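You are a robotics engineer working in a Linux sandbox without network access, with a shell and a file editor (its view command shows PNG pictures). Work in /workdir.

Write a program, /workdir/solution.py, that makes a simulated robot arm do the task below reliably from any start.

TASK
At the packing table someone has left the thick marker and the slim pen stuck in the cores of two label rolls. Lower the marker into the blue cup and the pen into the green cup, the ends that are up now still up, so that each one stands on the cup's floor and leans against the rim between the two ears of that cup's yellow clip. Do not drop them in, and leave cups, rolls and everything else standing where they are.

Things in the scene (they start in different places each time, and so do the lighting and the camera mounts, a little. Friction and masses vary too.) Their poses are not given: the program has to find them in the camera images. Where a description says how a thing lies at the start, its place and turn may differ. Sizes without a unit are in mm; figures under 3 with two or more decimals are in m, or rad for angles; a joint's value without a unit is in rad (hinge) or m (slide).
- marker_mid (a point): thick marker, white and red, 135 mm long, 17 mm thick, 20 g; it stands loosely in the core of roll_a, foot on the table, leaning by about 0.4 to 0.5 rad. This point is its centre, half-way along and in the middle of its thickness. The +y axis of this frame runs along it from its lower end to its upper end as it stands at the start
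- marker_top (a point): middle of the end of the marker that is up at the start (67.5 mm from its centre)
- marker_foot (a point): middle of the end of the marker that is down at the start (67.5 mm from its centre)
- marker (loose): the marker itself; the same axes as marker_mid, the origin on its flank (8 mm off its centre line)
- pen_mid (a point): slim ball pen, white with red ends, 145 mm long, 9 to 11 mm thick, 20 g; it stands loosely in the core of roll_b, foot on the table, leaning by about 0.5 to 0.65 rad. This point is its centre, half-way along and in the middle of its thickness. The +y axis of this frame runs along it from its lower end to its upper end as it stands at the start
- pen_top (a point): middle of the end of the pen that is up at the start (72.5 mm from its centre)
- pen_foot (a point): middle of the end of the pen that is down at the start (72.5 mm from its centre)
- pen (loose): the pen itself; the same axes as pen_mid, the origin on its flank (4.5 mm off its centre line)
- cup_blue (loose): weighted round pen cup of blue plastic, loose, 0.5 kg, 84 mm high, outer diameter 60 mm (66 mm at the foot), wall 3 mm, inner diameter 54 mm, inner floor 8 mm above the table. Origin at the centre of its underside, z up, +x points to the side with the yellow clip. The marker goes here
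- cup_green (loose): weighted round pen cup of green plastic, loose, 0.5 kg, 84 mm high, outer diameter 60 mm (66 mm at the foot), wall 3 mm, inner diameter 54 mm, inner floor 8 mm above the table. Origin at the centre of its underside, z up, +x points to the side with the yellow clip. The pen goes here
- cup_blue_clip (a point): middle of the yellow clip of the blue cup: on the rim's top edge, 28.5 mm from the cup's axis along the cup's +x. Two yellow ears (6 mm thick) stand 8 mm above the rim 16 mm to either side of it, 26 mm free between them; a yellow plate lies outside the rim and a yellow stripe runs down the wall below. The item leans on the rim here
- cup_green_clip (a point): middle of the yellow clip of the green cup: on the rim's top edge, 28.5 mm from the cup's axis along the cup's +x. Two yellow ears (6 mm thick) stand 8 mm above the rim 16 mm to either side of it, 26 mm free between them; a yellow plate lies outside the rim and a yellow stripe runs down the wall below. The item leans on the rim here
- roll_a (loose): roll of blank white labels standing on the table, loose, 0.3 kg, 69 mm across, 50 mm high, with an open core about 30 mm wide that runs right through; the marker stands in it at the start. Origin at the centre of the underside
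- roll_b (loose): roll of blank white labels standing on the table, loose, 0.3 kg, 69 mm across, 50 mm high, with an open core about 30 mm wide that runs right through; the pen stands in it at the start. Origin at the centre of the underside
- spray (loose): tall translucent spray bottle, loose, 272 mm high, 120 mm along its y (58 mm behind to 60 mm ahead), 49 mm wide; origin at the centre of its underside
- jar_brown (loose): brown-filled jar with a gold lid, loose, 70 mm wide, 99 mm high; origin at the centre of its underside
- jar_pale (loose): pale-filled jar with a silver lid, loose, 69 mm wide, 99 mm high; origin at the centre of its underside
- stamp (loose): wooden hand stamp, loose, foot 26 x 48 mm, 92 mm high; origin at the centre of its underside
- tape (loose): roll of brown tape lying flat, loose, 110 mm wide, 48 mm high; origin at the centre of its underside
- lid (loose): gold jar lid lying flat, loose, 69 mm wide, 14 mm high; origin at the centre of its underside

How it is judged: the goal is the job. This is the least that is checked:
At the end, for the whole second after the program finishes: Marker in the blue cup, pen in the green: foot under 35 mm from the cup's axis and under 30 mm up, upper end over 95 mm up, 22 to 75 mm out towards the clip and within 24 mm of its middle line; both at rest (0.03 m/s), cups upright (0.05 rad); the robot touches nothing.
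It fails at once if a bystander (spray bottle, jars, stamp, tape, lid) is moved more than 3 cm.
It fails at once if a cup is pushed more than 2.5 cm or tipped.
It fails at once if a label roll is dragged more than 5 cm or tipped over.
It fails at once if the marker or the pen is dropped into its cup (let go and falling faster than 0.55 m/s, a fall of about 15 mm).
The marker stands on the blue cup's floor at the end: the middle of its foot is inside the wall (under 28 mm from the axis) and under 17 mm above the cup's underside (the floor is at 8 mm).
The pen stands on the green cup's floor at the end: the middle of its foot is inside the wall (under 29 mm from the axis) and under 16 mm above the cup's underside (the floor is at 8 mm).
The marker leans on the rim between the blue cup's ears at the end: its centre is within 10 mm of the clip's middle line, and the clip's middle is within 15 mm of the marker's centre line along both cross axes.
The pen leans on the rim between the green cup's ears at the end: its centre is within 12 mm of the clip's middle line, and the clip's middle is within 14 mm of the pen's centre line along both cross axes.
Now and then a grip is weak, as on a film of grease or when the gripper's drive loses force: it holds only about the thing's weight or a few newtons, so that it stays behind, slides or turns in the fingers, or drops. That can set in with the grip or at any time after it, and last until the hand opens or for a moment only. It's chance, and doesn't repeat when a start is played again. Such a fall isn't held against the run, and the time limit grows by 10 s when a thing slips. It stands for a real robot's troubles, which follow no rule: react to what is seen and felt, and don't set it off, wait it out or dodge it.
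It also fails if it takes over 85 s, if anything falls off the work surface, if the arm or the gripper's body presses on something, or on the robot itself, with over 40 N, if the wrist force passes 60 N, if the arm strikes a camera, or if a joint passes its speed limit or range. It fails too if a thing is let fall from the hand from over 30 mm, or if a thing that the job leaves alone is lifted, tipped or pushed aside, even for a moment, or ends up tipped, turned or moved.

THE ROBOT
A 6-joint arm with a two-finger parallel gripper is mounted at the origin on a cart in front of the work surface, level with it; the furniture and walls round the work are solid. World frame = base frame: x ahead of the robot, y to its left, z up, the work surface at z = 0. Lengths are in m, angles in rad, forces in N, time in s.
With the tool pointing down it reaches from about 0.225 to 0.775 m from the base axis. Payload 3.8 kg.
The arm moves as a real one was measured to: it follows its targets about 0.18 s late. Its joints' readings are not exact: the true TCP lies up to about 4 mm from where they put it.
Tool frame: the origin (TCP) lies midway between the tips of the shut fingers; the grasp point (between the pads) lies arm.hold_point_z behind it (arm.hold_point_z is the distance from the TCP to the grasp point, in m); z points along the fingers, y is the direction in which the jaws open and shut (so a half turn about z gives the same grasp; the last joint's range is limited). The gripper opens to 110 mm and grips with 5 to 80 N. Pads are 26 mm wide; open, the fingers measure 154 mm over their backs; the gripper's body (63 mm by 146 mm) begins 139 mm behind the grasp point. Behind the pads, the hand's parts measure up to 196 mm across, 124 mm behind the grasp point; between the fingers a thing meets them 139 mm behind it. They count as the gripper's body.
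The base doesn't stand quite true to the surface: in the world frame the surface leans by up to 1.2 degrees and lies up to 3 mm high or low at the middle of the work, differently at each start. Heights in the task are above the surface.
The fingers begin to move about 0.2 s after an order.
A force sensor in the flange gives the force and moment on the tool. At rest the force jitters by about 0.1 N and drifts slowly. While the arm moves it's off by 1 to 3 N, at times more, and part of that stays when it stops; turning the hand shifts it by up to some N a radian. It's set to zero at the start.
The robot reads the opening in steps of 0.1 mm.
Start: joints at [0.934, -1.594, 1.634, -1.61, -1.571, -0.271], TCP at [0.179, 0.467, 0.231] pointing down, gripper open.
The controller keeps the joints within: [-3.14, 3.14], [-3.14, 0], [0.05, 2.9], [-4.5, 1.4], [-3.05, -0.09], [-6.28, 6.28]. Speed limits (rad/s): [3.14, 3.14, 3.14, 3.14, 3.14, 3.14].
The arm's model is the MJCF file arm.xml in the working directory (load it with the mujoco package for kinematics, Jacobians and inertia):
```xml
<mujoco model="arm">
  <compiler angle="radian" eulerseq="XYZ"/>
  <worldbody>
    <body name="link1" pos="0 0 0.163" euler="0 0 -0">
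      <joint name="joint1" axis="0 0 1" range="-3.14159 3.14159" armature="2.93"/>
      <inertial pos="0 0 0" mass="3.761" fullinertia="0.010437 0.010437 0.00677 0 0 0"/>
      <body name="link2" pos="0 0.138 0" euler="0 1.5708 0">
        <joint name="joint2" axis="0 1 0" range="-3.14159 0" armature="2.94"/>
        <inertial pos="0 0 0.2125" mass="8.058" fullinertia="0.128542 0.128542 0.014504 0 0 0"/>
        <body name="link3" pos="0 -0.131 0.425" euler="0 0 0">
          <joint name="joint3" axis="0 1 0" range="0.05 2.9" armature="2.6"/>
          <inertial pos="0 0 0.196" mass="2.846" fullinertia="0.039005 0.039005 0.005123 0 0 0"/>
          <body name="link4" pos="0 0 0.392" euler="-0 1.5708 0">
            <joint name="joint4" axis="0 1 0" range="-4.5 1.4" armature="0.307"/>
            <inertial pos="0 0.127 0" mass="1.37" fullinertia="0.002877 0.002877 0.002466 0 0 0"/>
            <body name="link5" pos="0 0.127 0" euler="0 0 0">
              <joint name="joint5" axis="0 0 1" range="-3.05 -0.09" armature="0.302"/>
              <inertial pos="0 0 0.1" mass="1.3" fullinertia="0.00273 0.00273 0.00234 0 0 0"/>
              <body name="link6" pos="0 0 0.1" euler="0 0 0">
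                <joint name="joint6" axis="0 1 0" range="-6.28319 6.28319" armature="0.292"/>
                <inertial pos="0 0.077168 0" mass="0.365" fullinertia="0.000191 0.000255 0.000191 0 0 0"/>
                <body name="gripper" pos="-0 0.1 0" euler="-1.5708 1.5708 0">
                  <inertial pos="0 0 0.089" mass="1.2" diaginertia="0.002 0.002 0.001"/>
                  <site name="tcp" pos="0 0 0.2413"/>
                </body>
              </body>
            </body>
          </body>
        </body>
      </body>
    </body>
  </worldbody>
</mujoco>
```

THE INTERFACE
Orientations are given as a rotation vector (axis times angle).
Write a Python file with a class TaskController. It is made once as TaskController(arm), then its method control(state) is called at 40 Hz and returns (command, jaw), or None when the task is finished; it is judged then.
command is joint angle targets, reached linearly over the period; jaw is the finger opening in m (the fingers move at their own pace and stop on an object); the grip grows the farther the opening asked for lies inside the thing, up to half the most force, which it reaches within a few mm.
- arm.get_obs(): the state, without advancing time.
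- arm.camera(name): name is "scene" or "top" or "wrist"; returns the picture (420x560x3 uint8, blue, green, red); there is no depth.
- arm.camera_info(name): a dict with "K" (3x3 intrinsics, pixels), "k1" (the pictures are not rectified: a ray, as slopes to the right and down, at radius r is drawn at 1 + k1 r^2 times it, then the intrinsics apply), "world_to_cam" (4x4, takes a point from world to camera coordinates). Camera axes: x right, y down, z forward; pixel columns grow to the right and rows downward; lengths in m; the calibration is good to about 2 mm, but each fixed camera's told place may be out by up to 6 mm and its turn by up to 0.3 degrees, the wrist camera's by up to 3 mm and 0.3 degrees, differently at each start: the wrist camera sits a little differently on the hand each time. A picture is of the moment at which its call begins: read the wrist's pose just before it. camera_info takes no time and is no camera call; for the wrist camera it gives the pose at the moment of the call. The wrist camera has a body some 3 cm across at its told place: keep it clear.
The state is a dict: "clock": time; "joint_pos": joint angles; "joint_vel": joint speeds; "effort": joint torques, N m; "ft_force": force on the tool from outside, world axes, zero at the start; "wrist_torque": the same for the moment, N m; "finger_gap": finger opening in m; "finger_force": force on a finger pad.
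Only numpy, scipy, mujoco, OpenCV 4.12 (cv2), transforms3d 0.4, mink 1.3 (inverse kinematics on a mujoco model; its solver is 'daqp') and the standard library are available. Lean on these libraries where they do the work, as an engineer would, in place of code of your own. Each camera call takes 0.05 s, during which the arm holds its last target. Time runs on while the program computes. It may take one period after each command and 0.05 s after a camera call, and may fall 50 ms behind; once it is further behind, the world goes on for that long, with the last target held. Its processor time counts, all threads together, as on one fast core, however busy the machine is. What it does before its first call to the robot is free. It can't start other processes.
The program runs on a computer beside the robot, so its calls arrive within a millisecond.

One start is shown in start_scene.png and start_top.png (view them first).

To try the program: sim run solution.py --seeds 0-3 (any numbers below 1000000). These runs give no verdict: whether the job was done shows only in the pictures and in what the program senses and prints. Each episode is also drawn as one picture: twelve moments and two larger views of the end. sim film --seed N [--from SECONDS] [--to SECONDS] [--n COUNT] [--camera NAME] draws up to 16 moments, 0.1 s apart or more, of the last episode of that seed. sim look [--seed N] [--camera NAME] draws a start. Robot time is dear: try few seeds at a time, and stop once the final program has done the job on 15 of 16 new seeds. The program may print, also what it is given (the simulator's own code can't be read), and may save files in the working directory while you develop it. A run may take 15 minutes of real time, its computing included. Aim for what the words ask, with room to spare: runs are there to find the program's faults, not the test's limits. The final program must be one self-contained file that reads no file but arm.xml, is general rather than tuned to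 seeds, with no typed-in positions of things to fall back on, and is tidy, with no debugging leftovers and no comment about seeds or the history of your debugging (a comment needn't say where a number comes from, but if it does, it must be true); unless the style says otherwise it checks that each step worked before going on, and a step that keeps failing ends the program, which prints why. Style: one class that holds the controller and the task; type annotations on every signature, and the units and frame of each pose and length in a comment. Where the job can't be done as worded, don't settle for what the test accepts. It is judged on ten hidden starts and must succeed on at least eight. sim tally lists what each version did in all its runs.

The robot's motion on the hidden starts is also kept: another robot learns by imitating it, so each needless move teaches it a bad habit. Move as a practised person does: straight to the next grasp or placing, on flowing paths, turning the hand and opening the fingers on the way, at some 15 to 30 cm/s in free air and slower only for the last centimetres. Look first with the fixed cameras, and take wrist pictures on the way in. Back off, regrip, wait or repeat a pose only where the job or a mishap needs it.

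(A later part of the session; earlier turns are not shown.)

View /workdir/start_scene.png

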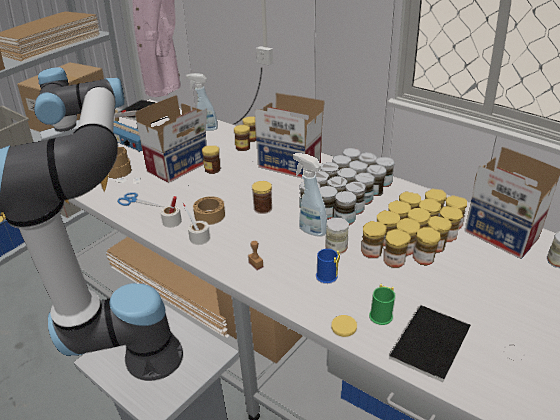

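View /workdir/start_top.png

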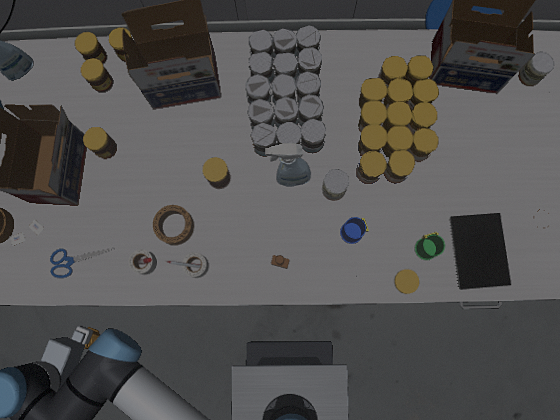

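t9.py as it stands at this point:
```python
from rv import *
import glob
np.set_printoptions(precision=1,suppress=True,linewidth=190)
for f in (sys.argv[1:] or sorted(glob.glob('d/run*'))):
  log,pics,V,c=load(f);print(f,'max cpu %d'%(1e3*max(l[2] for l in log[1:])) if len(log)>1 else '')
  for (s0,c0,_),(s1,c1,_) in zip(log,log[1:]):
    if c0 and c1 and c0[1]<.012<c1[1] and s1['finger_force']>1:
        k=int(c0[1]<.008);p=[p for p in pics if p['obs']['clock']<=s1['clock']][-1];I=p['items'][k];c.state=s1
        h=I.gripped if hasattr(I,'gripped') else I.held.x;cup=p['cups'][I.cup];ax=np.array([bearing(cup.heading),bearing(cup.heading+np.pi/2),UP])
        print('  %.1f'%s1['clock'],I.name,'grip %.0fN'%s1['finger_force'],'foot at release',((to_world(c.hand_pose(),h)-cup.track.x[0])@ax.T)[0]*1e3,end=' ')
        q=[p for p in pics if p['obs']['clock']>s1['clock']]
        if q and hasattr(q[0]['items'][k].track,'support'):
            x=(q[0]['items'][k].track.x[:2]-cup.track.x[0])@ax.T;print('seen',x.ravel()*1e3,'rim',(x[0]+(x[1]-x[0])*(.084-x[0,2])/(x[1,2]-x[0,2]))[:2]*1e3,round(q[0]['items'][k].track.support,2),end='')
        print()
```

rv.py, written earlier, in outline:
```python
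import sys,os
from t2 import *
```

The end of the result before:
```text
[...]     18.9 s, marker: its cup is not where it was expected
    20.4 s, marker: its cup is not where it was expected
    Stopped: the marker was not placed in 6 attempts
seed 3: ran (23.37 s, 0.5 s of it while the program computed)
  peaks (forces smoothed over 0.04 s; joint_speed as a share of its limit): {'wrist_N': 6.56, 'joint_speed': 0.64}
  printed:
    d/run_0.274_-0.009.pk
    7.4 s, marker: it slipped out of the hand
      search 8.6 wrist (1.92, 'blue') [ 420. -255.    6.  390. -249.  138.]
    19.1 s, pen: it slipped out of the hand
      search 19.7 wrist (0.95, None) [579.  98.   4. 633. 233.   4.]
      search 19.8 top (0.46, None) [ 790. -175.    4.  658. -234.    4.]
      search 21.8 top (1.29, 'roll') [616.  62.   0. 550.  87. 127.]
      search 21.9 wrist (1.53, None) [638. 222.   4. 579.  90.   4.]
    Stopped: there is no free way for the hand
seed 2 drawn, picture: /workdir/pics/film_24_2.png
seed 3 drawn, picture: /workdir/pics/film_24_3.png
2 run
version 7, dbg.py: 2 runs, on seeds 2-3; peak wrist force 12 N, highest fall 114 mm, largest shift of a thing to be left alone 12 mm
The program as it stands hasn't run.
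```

```bash
cd /workdir; python t9.py; export Y=150 S=140; L=1 python rv.py d/run_0.282_-0.020.pk 7 18 > o.txt; grep tcp o.txt; grep -v tcp o.txt | awk '$1>14.2&&$1<15';cp pics/A.png pics/B.png;  python rv.py d/run_0.274_-0.009.pk 7 40
```

View /workdir/pics/B.png

View /workdir/pics/film_24_3.png

```text
d/run_0.274_-0.009.pk max cpu 445
  13.2 marker grip 28N foot at release [-18.5   0.1  12.8] seen [-18.9   1.   11.1  41.9  -0.1 131.7] rim [17.8  0.3] 0.89
d/run_0.282_-0.020.pk max cpu 322
7.58 marker tcp [ 491.2 -104.5  225. ] [ 504.1 -179.1    8.6  540.8  -49.2    9.5] 0.97
8.12 marker tcp [501.2 -93.2 216.3] [ 504.1 -178.8    9.3  540.9  -48.9   11.3] 1.0
8.43 marker tcp [530.5 -60.  185.4] [ 504.1 -177.7    9.   541.   -47.8   10.8] 0.93
8.93 marker tcp [539.1 -55.7 108.9] [ 503.5 -177.5   11.4  540.6  -47.7   13.4] 1.0
9.43 marker tcp [535.3 -67.   30.7] [ 503.2 -178.    13.7  540.6  -48.3   15.9] 1.0
12.97 marker tcp [519.5 -61.8 184.8] held [-112.2    0.     7.    21.     0.   -15. ] 0 cup [459.2 -82.6  -6.9] 0.94 32.0
13.32 marker tcp [513.4 -57.2 206.8] held [-112.2    0.     7.    21.     0.   -15. ] 0 cup [459.4 -82.2  -7. ] 0.96 32.0
13.62 marker tcp [507.7 -52.9 214.8] held [-112.2    0.     7.    21.     0.   -15. ] 0 cup [460.3 -82.6  -6.2] 0.6 32.0
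13.88 marker tcp [503.5 -55.  191.3] held [-112.2    0.     7.    21.     0.   -15. ] 0 cup [460.3 -83.1  -5.8] 0.8 32.0
14.12 marker tcp [498.6 -59.1 148.7] held [-112.2    0.     7.    21.     0.   -15. ] 0 cup [460.2 -83.1  -5.2] 0.74 32.0
15.12 marker tcp [498.2 -60.1 131.5] held [-112.2    0.     7.    21.     0.   -15. ] 0 cup [460.2 -83.1  -5.2] 0.74 32.0
15.47 marker tcp [511.8 -52.2 207.6] held [-112.2    0.     7.    21.     0.   -15. ] 0 cup [460.2 -83.1  -5.2] 0.74 32.0
15.78 marker tcp [510.3 -52.1 223.5] held [-112.2    0.     7.    21.     0.   -15. ] 0 cup [460.2 -83.1  -5.2] 0.74 32.0
16.02 marker tcp [504.8 -55.6 198.8] held [-112.2    0.     7.    21.     0.   -15. ] 0 cup [460.2 -83.1  -5.2] 0.74 32.0
16.55 marker tcp [506.  -54.9 205.3] held [-112.2    0.     7.    21.     0.   -15. ] 0 cup [460.2 -83.1  -5.2] 0.74 32.0
16.93 marker tcp [509.7 -52.6 226.1] held [-112.2    0.     7.    21.     0.   -15. ] 0 cup [460.2 -83.1  -5.2] 0.74 32.0
17.23 marker tcp [508.4 -53.2 222.9] held [-112.2    0.     7.    21.     0.   -15. ] 0 cup [460.2 -83.1  -5.2] 0.74 32.0
17.48 marker tcp [504.1 -56.1 195.2] held [-112.2    0.     7.    21.     0.   -15. ] 0 cup [460.2 -83.1  -5.2] 0.74 32.0
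14.225 [496.4 -60.7 132.4] [-6.2  1.5  0.4] [-131.5  205.1   -2.8] 11.9 40.0 7.5 0
14.250 [496.  -61.  129.1] [-5.3  1.9  1. ] [-125.4  195.4   -3.6] 11.9 40.0 7.5 0
14.275 [495.6 -61.3 126. ] [-6.   1.6  0.7] [-128.   196.1   -4. ] 11.9 40.0 7.5 0
14.300 [495.2 -61.6 123.1] [-3.7  3.   0.1] [-128.7  196.2   -6.7] 11.8 40.0 7.5 0
14.325 [494.8 -61.8 120.4] [-3.5  3.1 -1.2] [-127.7  197.    -3.7] 11.8 40.0 7.5 0
14.350 [494.4 -61.9 117.9] [-5.   1.9 -0.3] [-127.7  199.1   -1.3] 11.8 40.0 7.5 0
14.375 [494.1 -62.1 115.8] [-5.1  1.2  0.6] [-128.1  200.2   -0.6] 11.8 40.0 7.5 0
14.400 [493.9 -62.3 113.9] [-5.2  1.3  0.4] [-126.6  197.1   -2.5] 11.8 40.0 7.5 0
14.425 [493.7 -62.4 112.3] [-5.1  1.4  0.8] [-124.9  196.6   -3.5] 11.8 40.0 7.5 0
14.450 [493.5 -62.5 110.9] [-4.4  2.3 -0. ] [-126.6  194.9   -2.8] 11.8 40.0 7.5 0
14.475 [493.3 -62.5 109.7] [-4.8  2.   0.2] [-126.   194.8   -2.7] 11.8 40.0 7.5 1
14.500 [493.2 -62.6 108.7] [-5.5  1.4  0.8] [-124.3  195.5   -1.4] 11.8 40.0 7.5 0
14.525 [493.1 -62.7 107.9] [-6.   2.   0.6] [-121.6  190.8   -1.8] 11.8 40.0 7.5 0
14.550 [493.1 -62.8 107.3] [-5.2  2.4  2.7] [-87.  137.1  -3.5] 11.8 40.0 7.5 0
14.575 [493.1 -62.8 106.7] [-5.1  2.5  5.1] [-62.2 100.5  -0.1] 11.9 40.0 7.5 0
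14.600 [493.1 -62.8 106.3] [-4.9  2.6  6.6] [-38.2  67.5   0.9] 11.9 40.0 7.5 0
14.625 [493.2 -62.9 105.9] [-5.1  2.5  8.1] [-19.9  40.6   1.4] 11.9 40.0 7.5 1
14.650 [493.2 -62.9 105.6] [-5.   2.3  9.2] [-4.4 20.5  2.8] 11.9 40.0 7.5 2
14.675 [493.3 -63.  105.2] [-5.4  2.9 11.1] [ 37.9 -32.4  14.2] 11.9 40.0 7.5 0
14.700 [493.4 -63.  105. ] [-5.6  2.6 13.7] [ 74.  -79.2  19.1] 11.9 40.0 7.5 0
14.725 [493.5 -63.  105. ] [-5.7  2.3 12.8] [ 57.2 -57.9  19.4] 11.9 40.0 7.5 0
14.750 [493.5 -63.  105.1] [-5.6  2.1 11. ] [ 31.7 -15.6  17.7] 11.9 40.0 7.5 2
14.775 [493.5 -63.  105.2] [-6.2  2.2  9.1] [-4.9 36.8 15.2] 11.9 40.0 7.5 0
14.800 [493.5 -63.  105.3] [-6.1  1.9  6. ] [-45.1  93.    6.8] 11.9 40.0 7.5 0
14.825 [493.4 -63.  105.6] [-6.2  1.5  3.7] [-83.9 147.3   1.5] 11.9 40.0 7.5 0
14.850 [493.4 -62.9 105.9] [-5.8  1.9  1.6] [-108.9  179.3    1.2] 11.9 40.0 7.5 0
14.875 [493.4 -62.8 106.4] [-5.4  1.8  0.8] [-122.3  188.1   -4.6] 11.9 40.0 7.5 0
14.900 [493.5 -62.7 107.2] [-5.2  1.9 -0.1] [-130.8  204.9   -4.3] 11.9 40.0 7.5 0
14.925 [493.7 -62.6 108.3] [-5.4  2.6 -1.5] [-132.7  205.4   -2.5] 11.8 40.0 7.5 0
14.950 [494.  -62.4 109.8] [-4.7  2.4 -1.5] [-126.9  202.6   -2.4] 11.8 40.0 7.5 0
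14.975 [494.3 -62.1 111.6] [-5.   1.9 -1.6] [-128.1  202.    -4. ] 11.8 40.0 7.5 0
7.20 marker tcp [ 388.1 -283.   218.8] [ 472.5 -399.3   -3.7  441.9 -342.2  114.8  464.2 -383.6   -7.4] 0.92
8.62 marker tcp [ 393.  -273.4  179.8] [ 420.2 -254.2    6.2  392.5 -246.6  138.1] 1.0
9.30 marker tcp [ 394.9 -263.4  180. ] [ 420.2 -254.     6.3  392.7 -246.3  138.2] 1.0
9.60 marker tcp [ 397.3 -251.7  175.6] [ 420.4 -253.7    6.4  393.  -245.9  138.3] 0.98
9.82 marker tcp [ 397.8 -248.4  153.2] [ 420.4 -253.6    6.4  393.2 -245.8  138.4] 0.98
10.05 marker tcp [ 397.6 -247.4  122.4] [ 420.5 -253.6    6.6  393.4 -245.8  138.7] 1.0
11.55 marker tcp [ 388.5 -245.6  200. ] held [-25.8   0.   98.    5.    0.  -33.4] 0 cup [ 423.7 -255.    -2.9] 0.9 210.0
11.90 marker tcp [ 385.  -257.   227.8] held [-25.8   0.   98.    5.    0.  -33.4] 0 cup [ 422.9 -255.4   -3.1] 0.95 209.0
12.20 marker tcp [ 385.5 -272.5  219.1] held [-25.8   0.   98.    5.    0.  -33.4] 0 cup [ 421.8 -256.4   -4. ] 0.98 210.0
12.45 marker tcp [ 388.8 -275.   188.7] held [-25.8   0.   98.    5.    0.  -33.4] 0 cup [ 421.8 -256.5   -4.7] 0.9 210.0
12.70 marker tcp [ 394.  -273.   144.1] held [-25.8   0.   98.    5.    0.  -33.4] 0 cup [ 421.7 -256.4   -5.3] 0.92 208.0
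13.93 pen tcp [ 394.4 -271.2  122.2] [601.   79.    1.3 584.7   2.5 123.4 597.5  62.5   0. ] 0
15.38 pen tcp [521.8 -51.5 180. ] [609.6  85.1   0.9 586.5   5.2 119.7 600.9  67.5  -0.9] 0.92
15.68 pen tcp [559.3   8.6 176. ] [609.6  85.3   0.3 586.4   5.5 119.1 600.9  67.9  -1.6] 0.91
15.95 pen tcp [578.8  25.5 145.4] [609.1  85.4   0.5 585.8   5.8 119.4 600.5  68.2  -1.5] 0.9
16.25 pen tcp [589.5  21.8 101.3] [609.   85.1   0.7 585.5   5.6 119.7 600.4  68.1  -1.2] 0.89
18.50 pen tcp [566.7 134.2 222.6] held [-74.5  -0.   78.2  17.8  -0.  -33.6] 0 cup [522.9 275.6  -1.6] 0.77 120.0
18.85 pen tcp [557.4 227.7 224.6] [609.   85.1   0.7 585.5   5.6 119.7 600.4  68.1  -1.2] 0.89
19.73 pen tcp [538.6 320.9 200.7] [609.   85.1   0.7 585.5   5.6 119.7 600.4  68.1  -1.2] 0.89
21.88 pen tcp [245.2 146.1 250. ] [631.8 223.    4.4 577.3  88.6   4.6] 0.75
```

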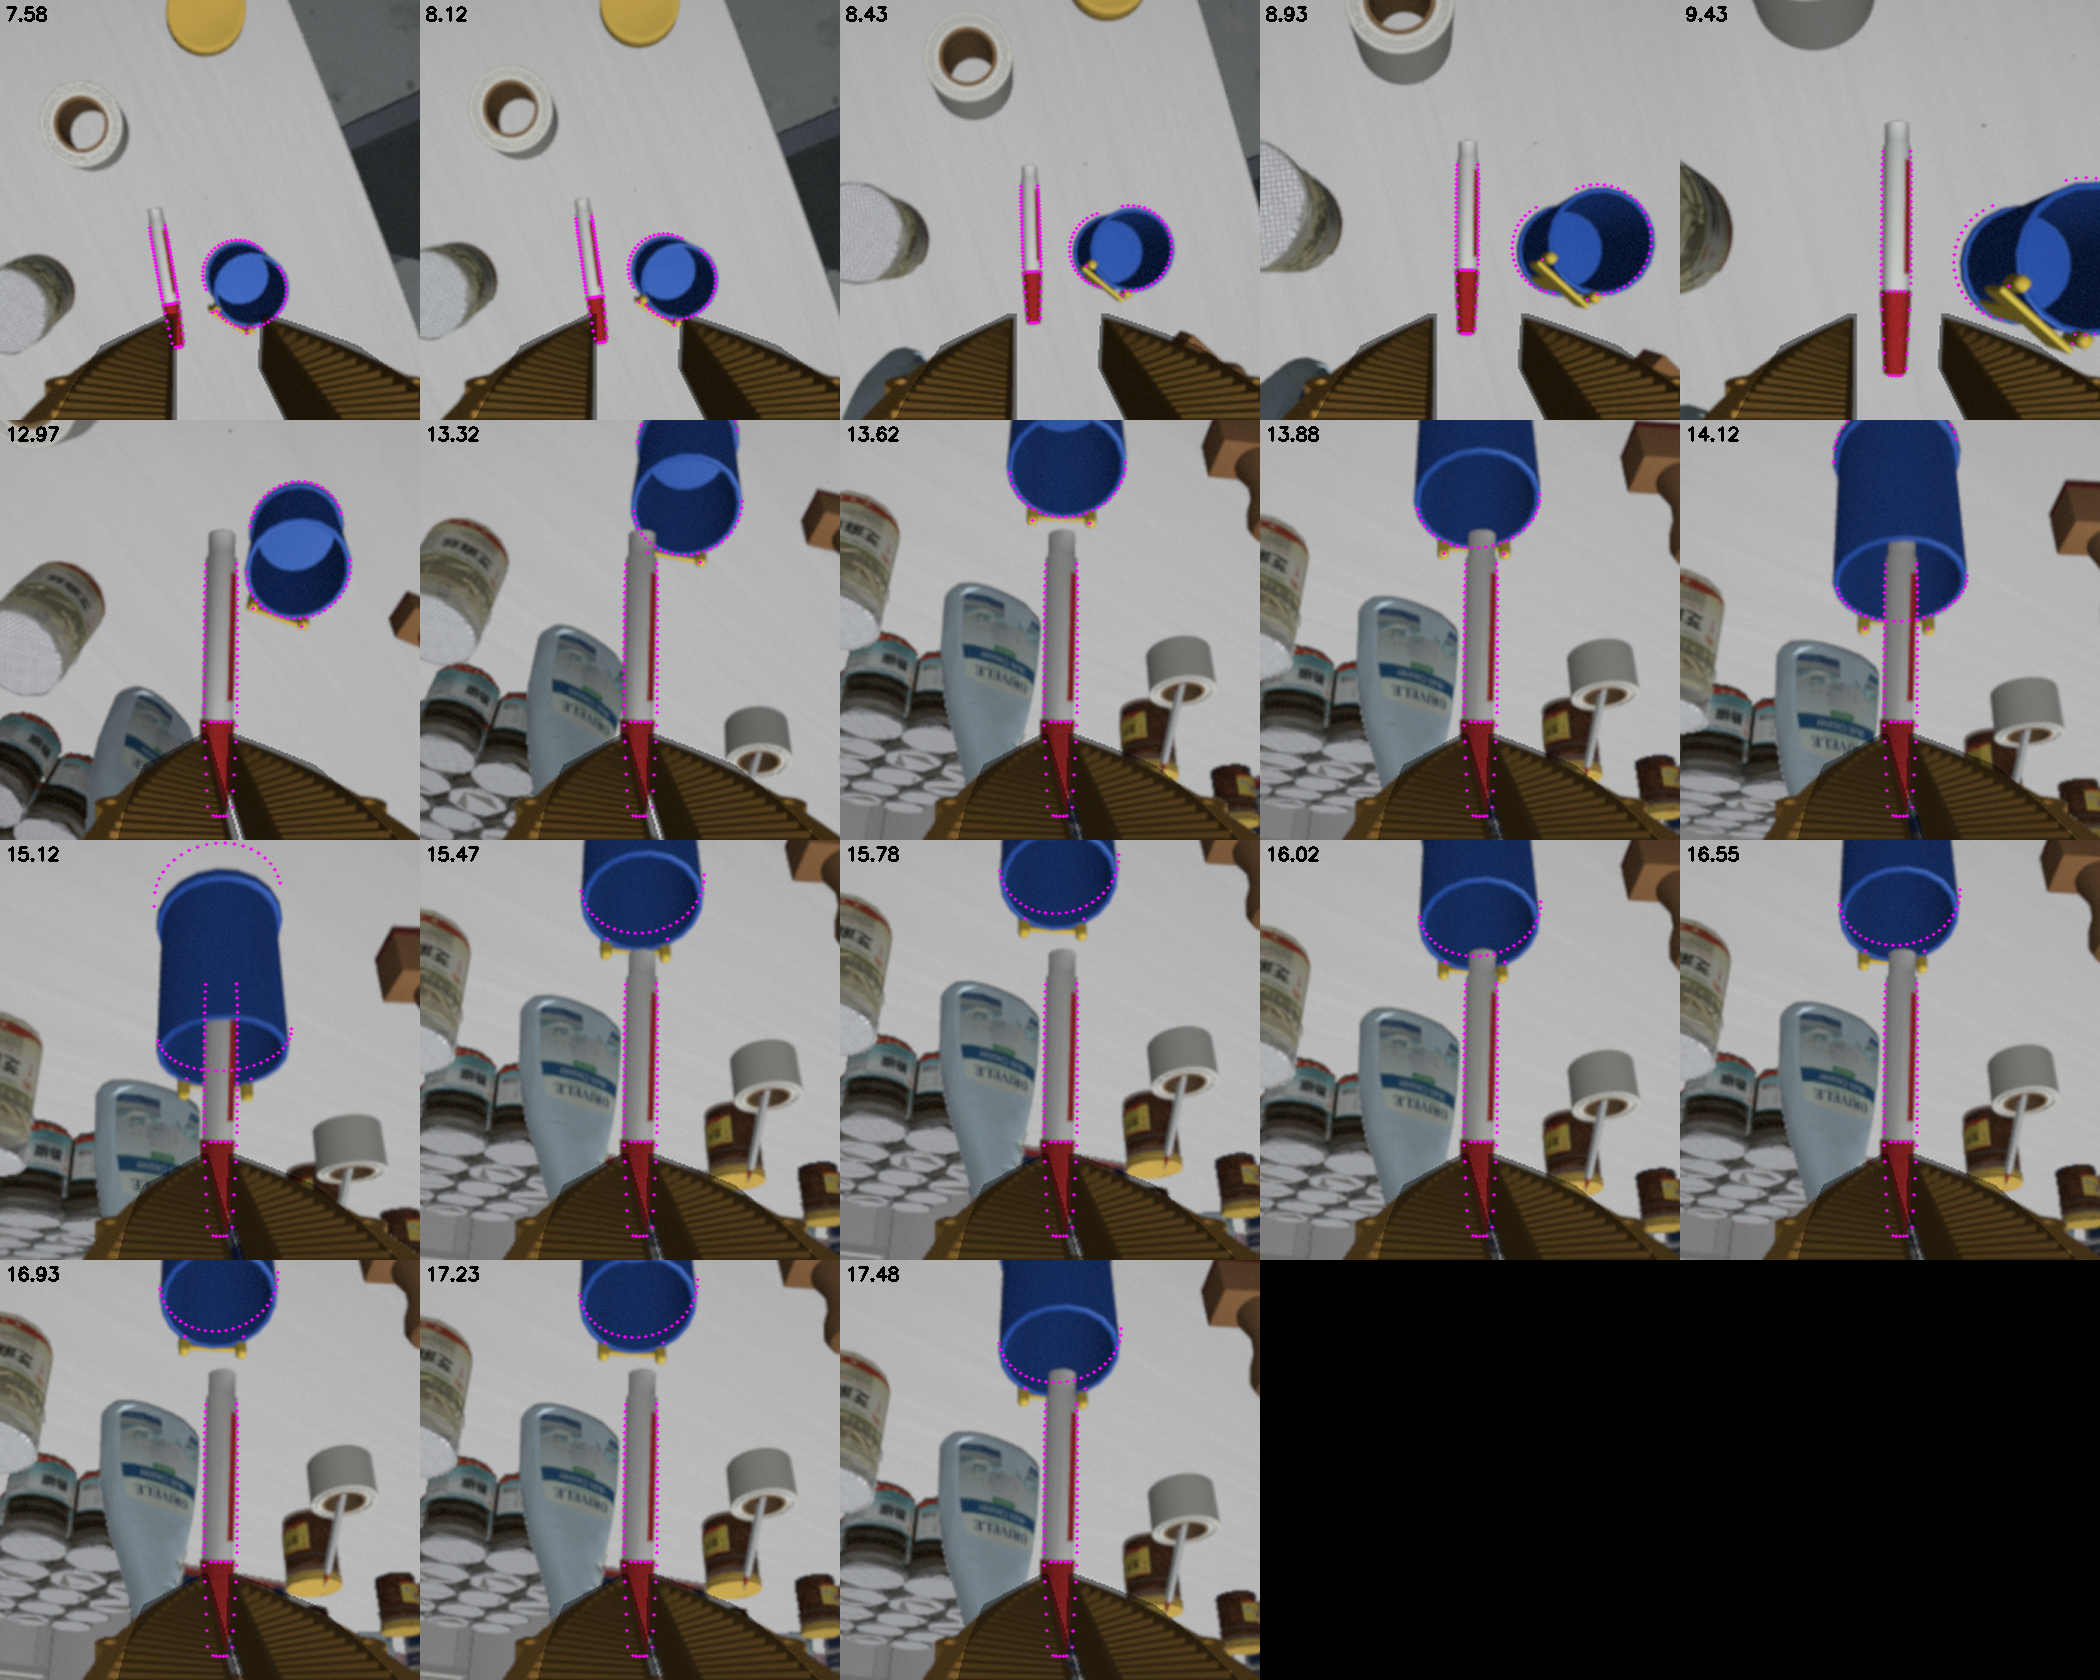

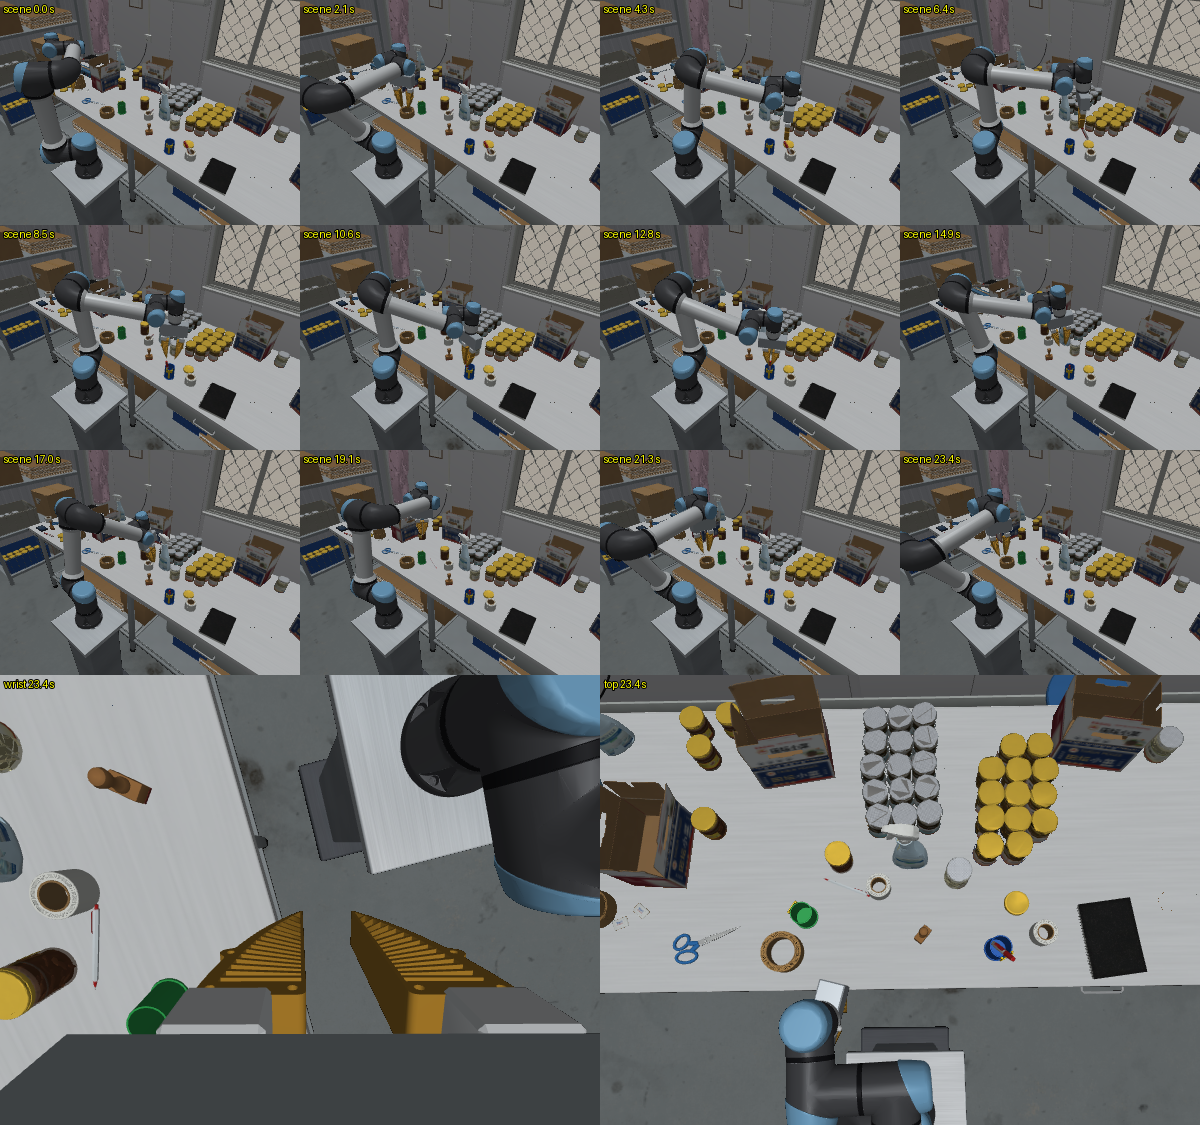

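```bash
cd /workdir; L=1 python rv.py d/run_0.282_-0.020.pk 9.4 12 | awk 'NR%5==0'; cat > t12.py <<'E'
from rv import *
import glob
np.set_printoptions(precision=2,suppress=True,linewidth=190)
for f in glob.glob('d/run*'):
  log,pics,V,c=load(f)
  for p,v in zip(pics,V):
    it=p['items'][p['k']]
    if p['name']!='wrist' or p['obs']['finger_force']>1 or p['k'] or not hasattr(it.track,'support') or np.linalg.norm(v.pose[:3]-it.track.x[1])>.09: continue
    x=it.track.x;o=[]
    for w,off,out,col in item_outline(v,it,x)[1:4]:
        P=project(v,w@x+off);sp=project(v,w@x+off+out)-P;sh,g=find_edges(v,P,unit(sp),col,0,3);sh=sh/np.linalg.norm(sp,axis=1)
        o.append(sh.reshape(-1,2).mean(1) if len(sh)==12 else sh.mean().round(2))
    print('%.1f'%p['obs']['clock'],it.holder,*o)
E
python t12.py
```

```text
9.525 [534.7 -68.4  20.9] [-4.8  1.3 -1. ] [ 34.1 -14.3  -0.2] 43.4 0.0 43.4 0
9.650 [534.4 -69.3  14.6] [-3.9  1.6  0.2] [ 34.4 -15.2   2.1] 43.4 0.0 43.4 0
9.775 [534.3 -69.9  12.6] [-4.2  2.   0.3] [ 33.7 -15.1   1.3] 43.4 0.0 43.4 0
9.900 [534.3 -70.2  11.7] [-4.4  2.1  0.4] [ 33.1 -16.6   2.4] 43.4 0.0 43.4 0
10.025 [534.3 -70.3  10.2] [-4.5  2.7  0.8] [ 33.3 -16.6   1.5] 43.4 0.0 43.4 0
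10.150 [534.3 -70.3   8.5] [-4.3  1.9  0.1] [ 33.1 -15.6   1.3] 43.4 0.0 43.4 0
10.275 [534.3 -70.3   6.8] [-4.2  2.  -0.1] [ 34.8 -16.7   1.6] 43.4 0.0 43.4 0
10.400 [534.2 -70.3   5.1] [-4.7  2.1  0.3] [ 33.  -16.3   0.3] 43.4 0.0 43.4 0
10.525 [534.2 -70.3   3.8] [-4.5  2.1 -0.2] [ 32.9 -15.7   2.6] 43.4 0.0 43.4 0
10.650 [534.2 -70.3   3.4] [-4.3  1.9  0.4] [ 35.  -16.    0.7] 43.4 0.0 43.4 0
10.775 [534.2 -70.3   3.3] [-4.3  2.3  0.4] [ 33.1 -16.1   0.6] 43.4 0.0 7.5 0
10.900 [534.2 -70.3   3.6] [-4.1  2.   0.5] [ 34.  -15.3   1.2] 40.4 0.0 7.5 1
11.025 [534.3 -70.3   4.1] [-4.2  1.9  0.4] [ 34.9 -14.    0.6] 11.9 40.8 7.5 0
11.150 [534.2 -70.3   4.2] [-4.1  1.7 -0.6] [ 35.6 -16.1   1.4] 11.8 40.0 7.5 0
11.275 [534.2 -70.3   4.2] [-4.4  2.   0.3] [ 35.7 -16.8   0.8] 11.8 40.0 7.5 1
11.400 [534.1 -70.3   5.3] [-4.1  1.8 -0.7] [ 37.8 -15.6   1.4] 11.8 40.0 7.5 1
11.525 [534.  -70.3  12.3] [-4.3  2.1 -2.4] [ 38.5 -15.6   1. ] 11.8 40.0 7.5 0
11.650 [534.2 -70.3  29.2] [-4.4  1.4 -1.8] [ 38.  -15.7  -0.1] 11.8 40.0 7.5 0
11.775 [534.6 -70.4  55.2] [-4.2  2.3 -0.6] [ 36.  -16.6  -0.4] 11.8 40.0 7.5 0
11.900 [534.9 -70.4  84. ] [-4.4  1.8  0.7] [ 36.6 -20.    2.2] 11.8 40.0 7.5 1
4.1 roll [0.24 0.21 0.26 0.12 0.15 0.26] 0.88 0.47
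4.3 roll [0.25 0.25 0.21 0.32 0.26 0.27] 1.05 0.54
4.6 roll [0.24 0.31 0.26 0.17 0.23 0.29] 1.06 0.63
8.6 blue [ 0.63  0.46  0.5  -0.22  0.31  0.37] -0.43 -0.33
9.3 blue [0.62 0.44 0.02 0.32 0.3  0.42] -0.03 -0.27
9.6 blue [ 0.42  0.41 -0.11  0.41  0.33  0.48] -0.06 -0.17
9.8 blue [ 0.39  0.3  -0.3   0.32  0.32  0.27] -0.13 -0.08
10.1 blue [0.25 0.11 0.29 0.35 0.33 0.45] 0.03 0.0
3.7 roll [-0.17  0.    0.11 -0.07 -0.01 -0.02] 1.08 0.18
4.0 roll [0.25 0.24 0.21 0.25 0.34 0.24] 1.19 0.41
4.2 roll [0.24 0.26 0.25 0.25 0.28 0.28] 1.24 0.41
9.4 None [0.38 0.27 0.42 0.29 0.28 0.3 ] 0.23 0.14
```

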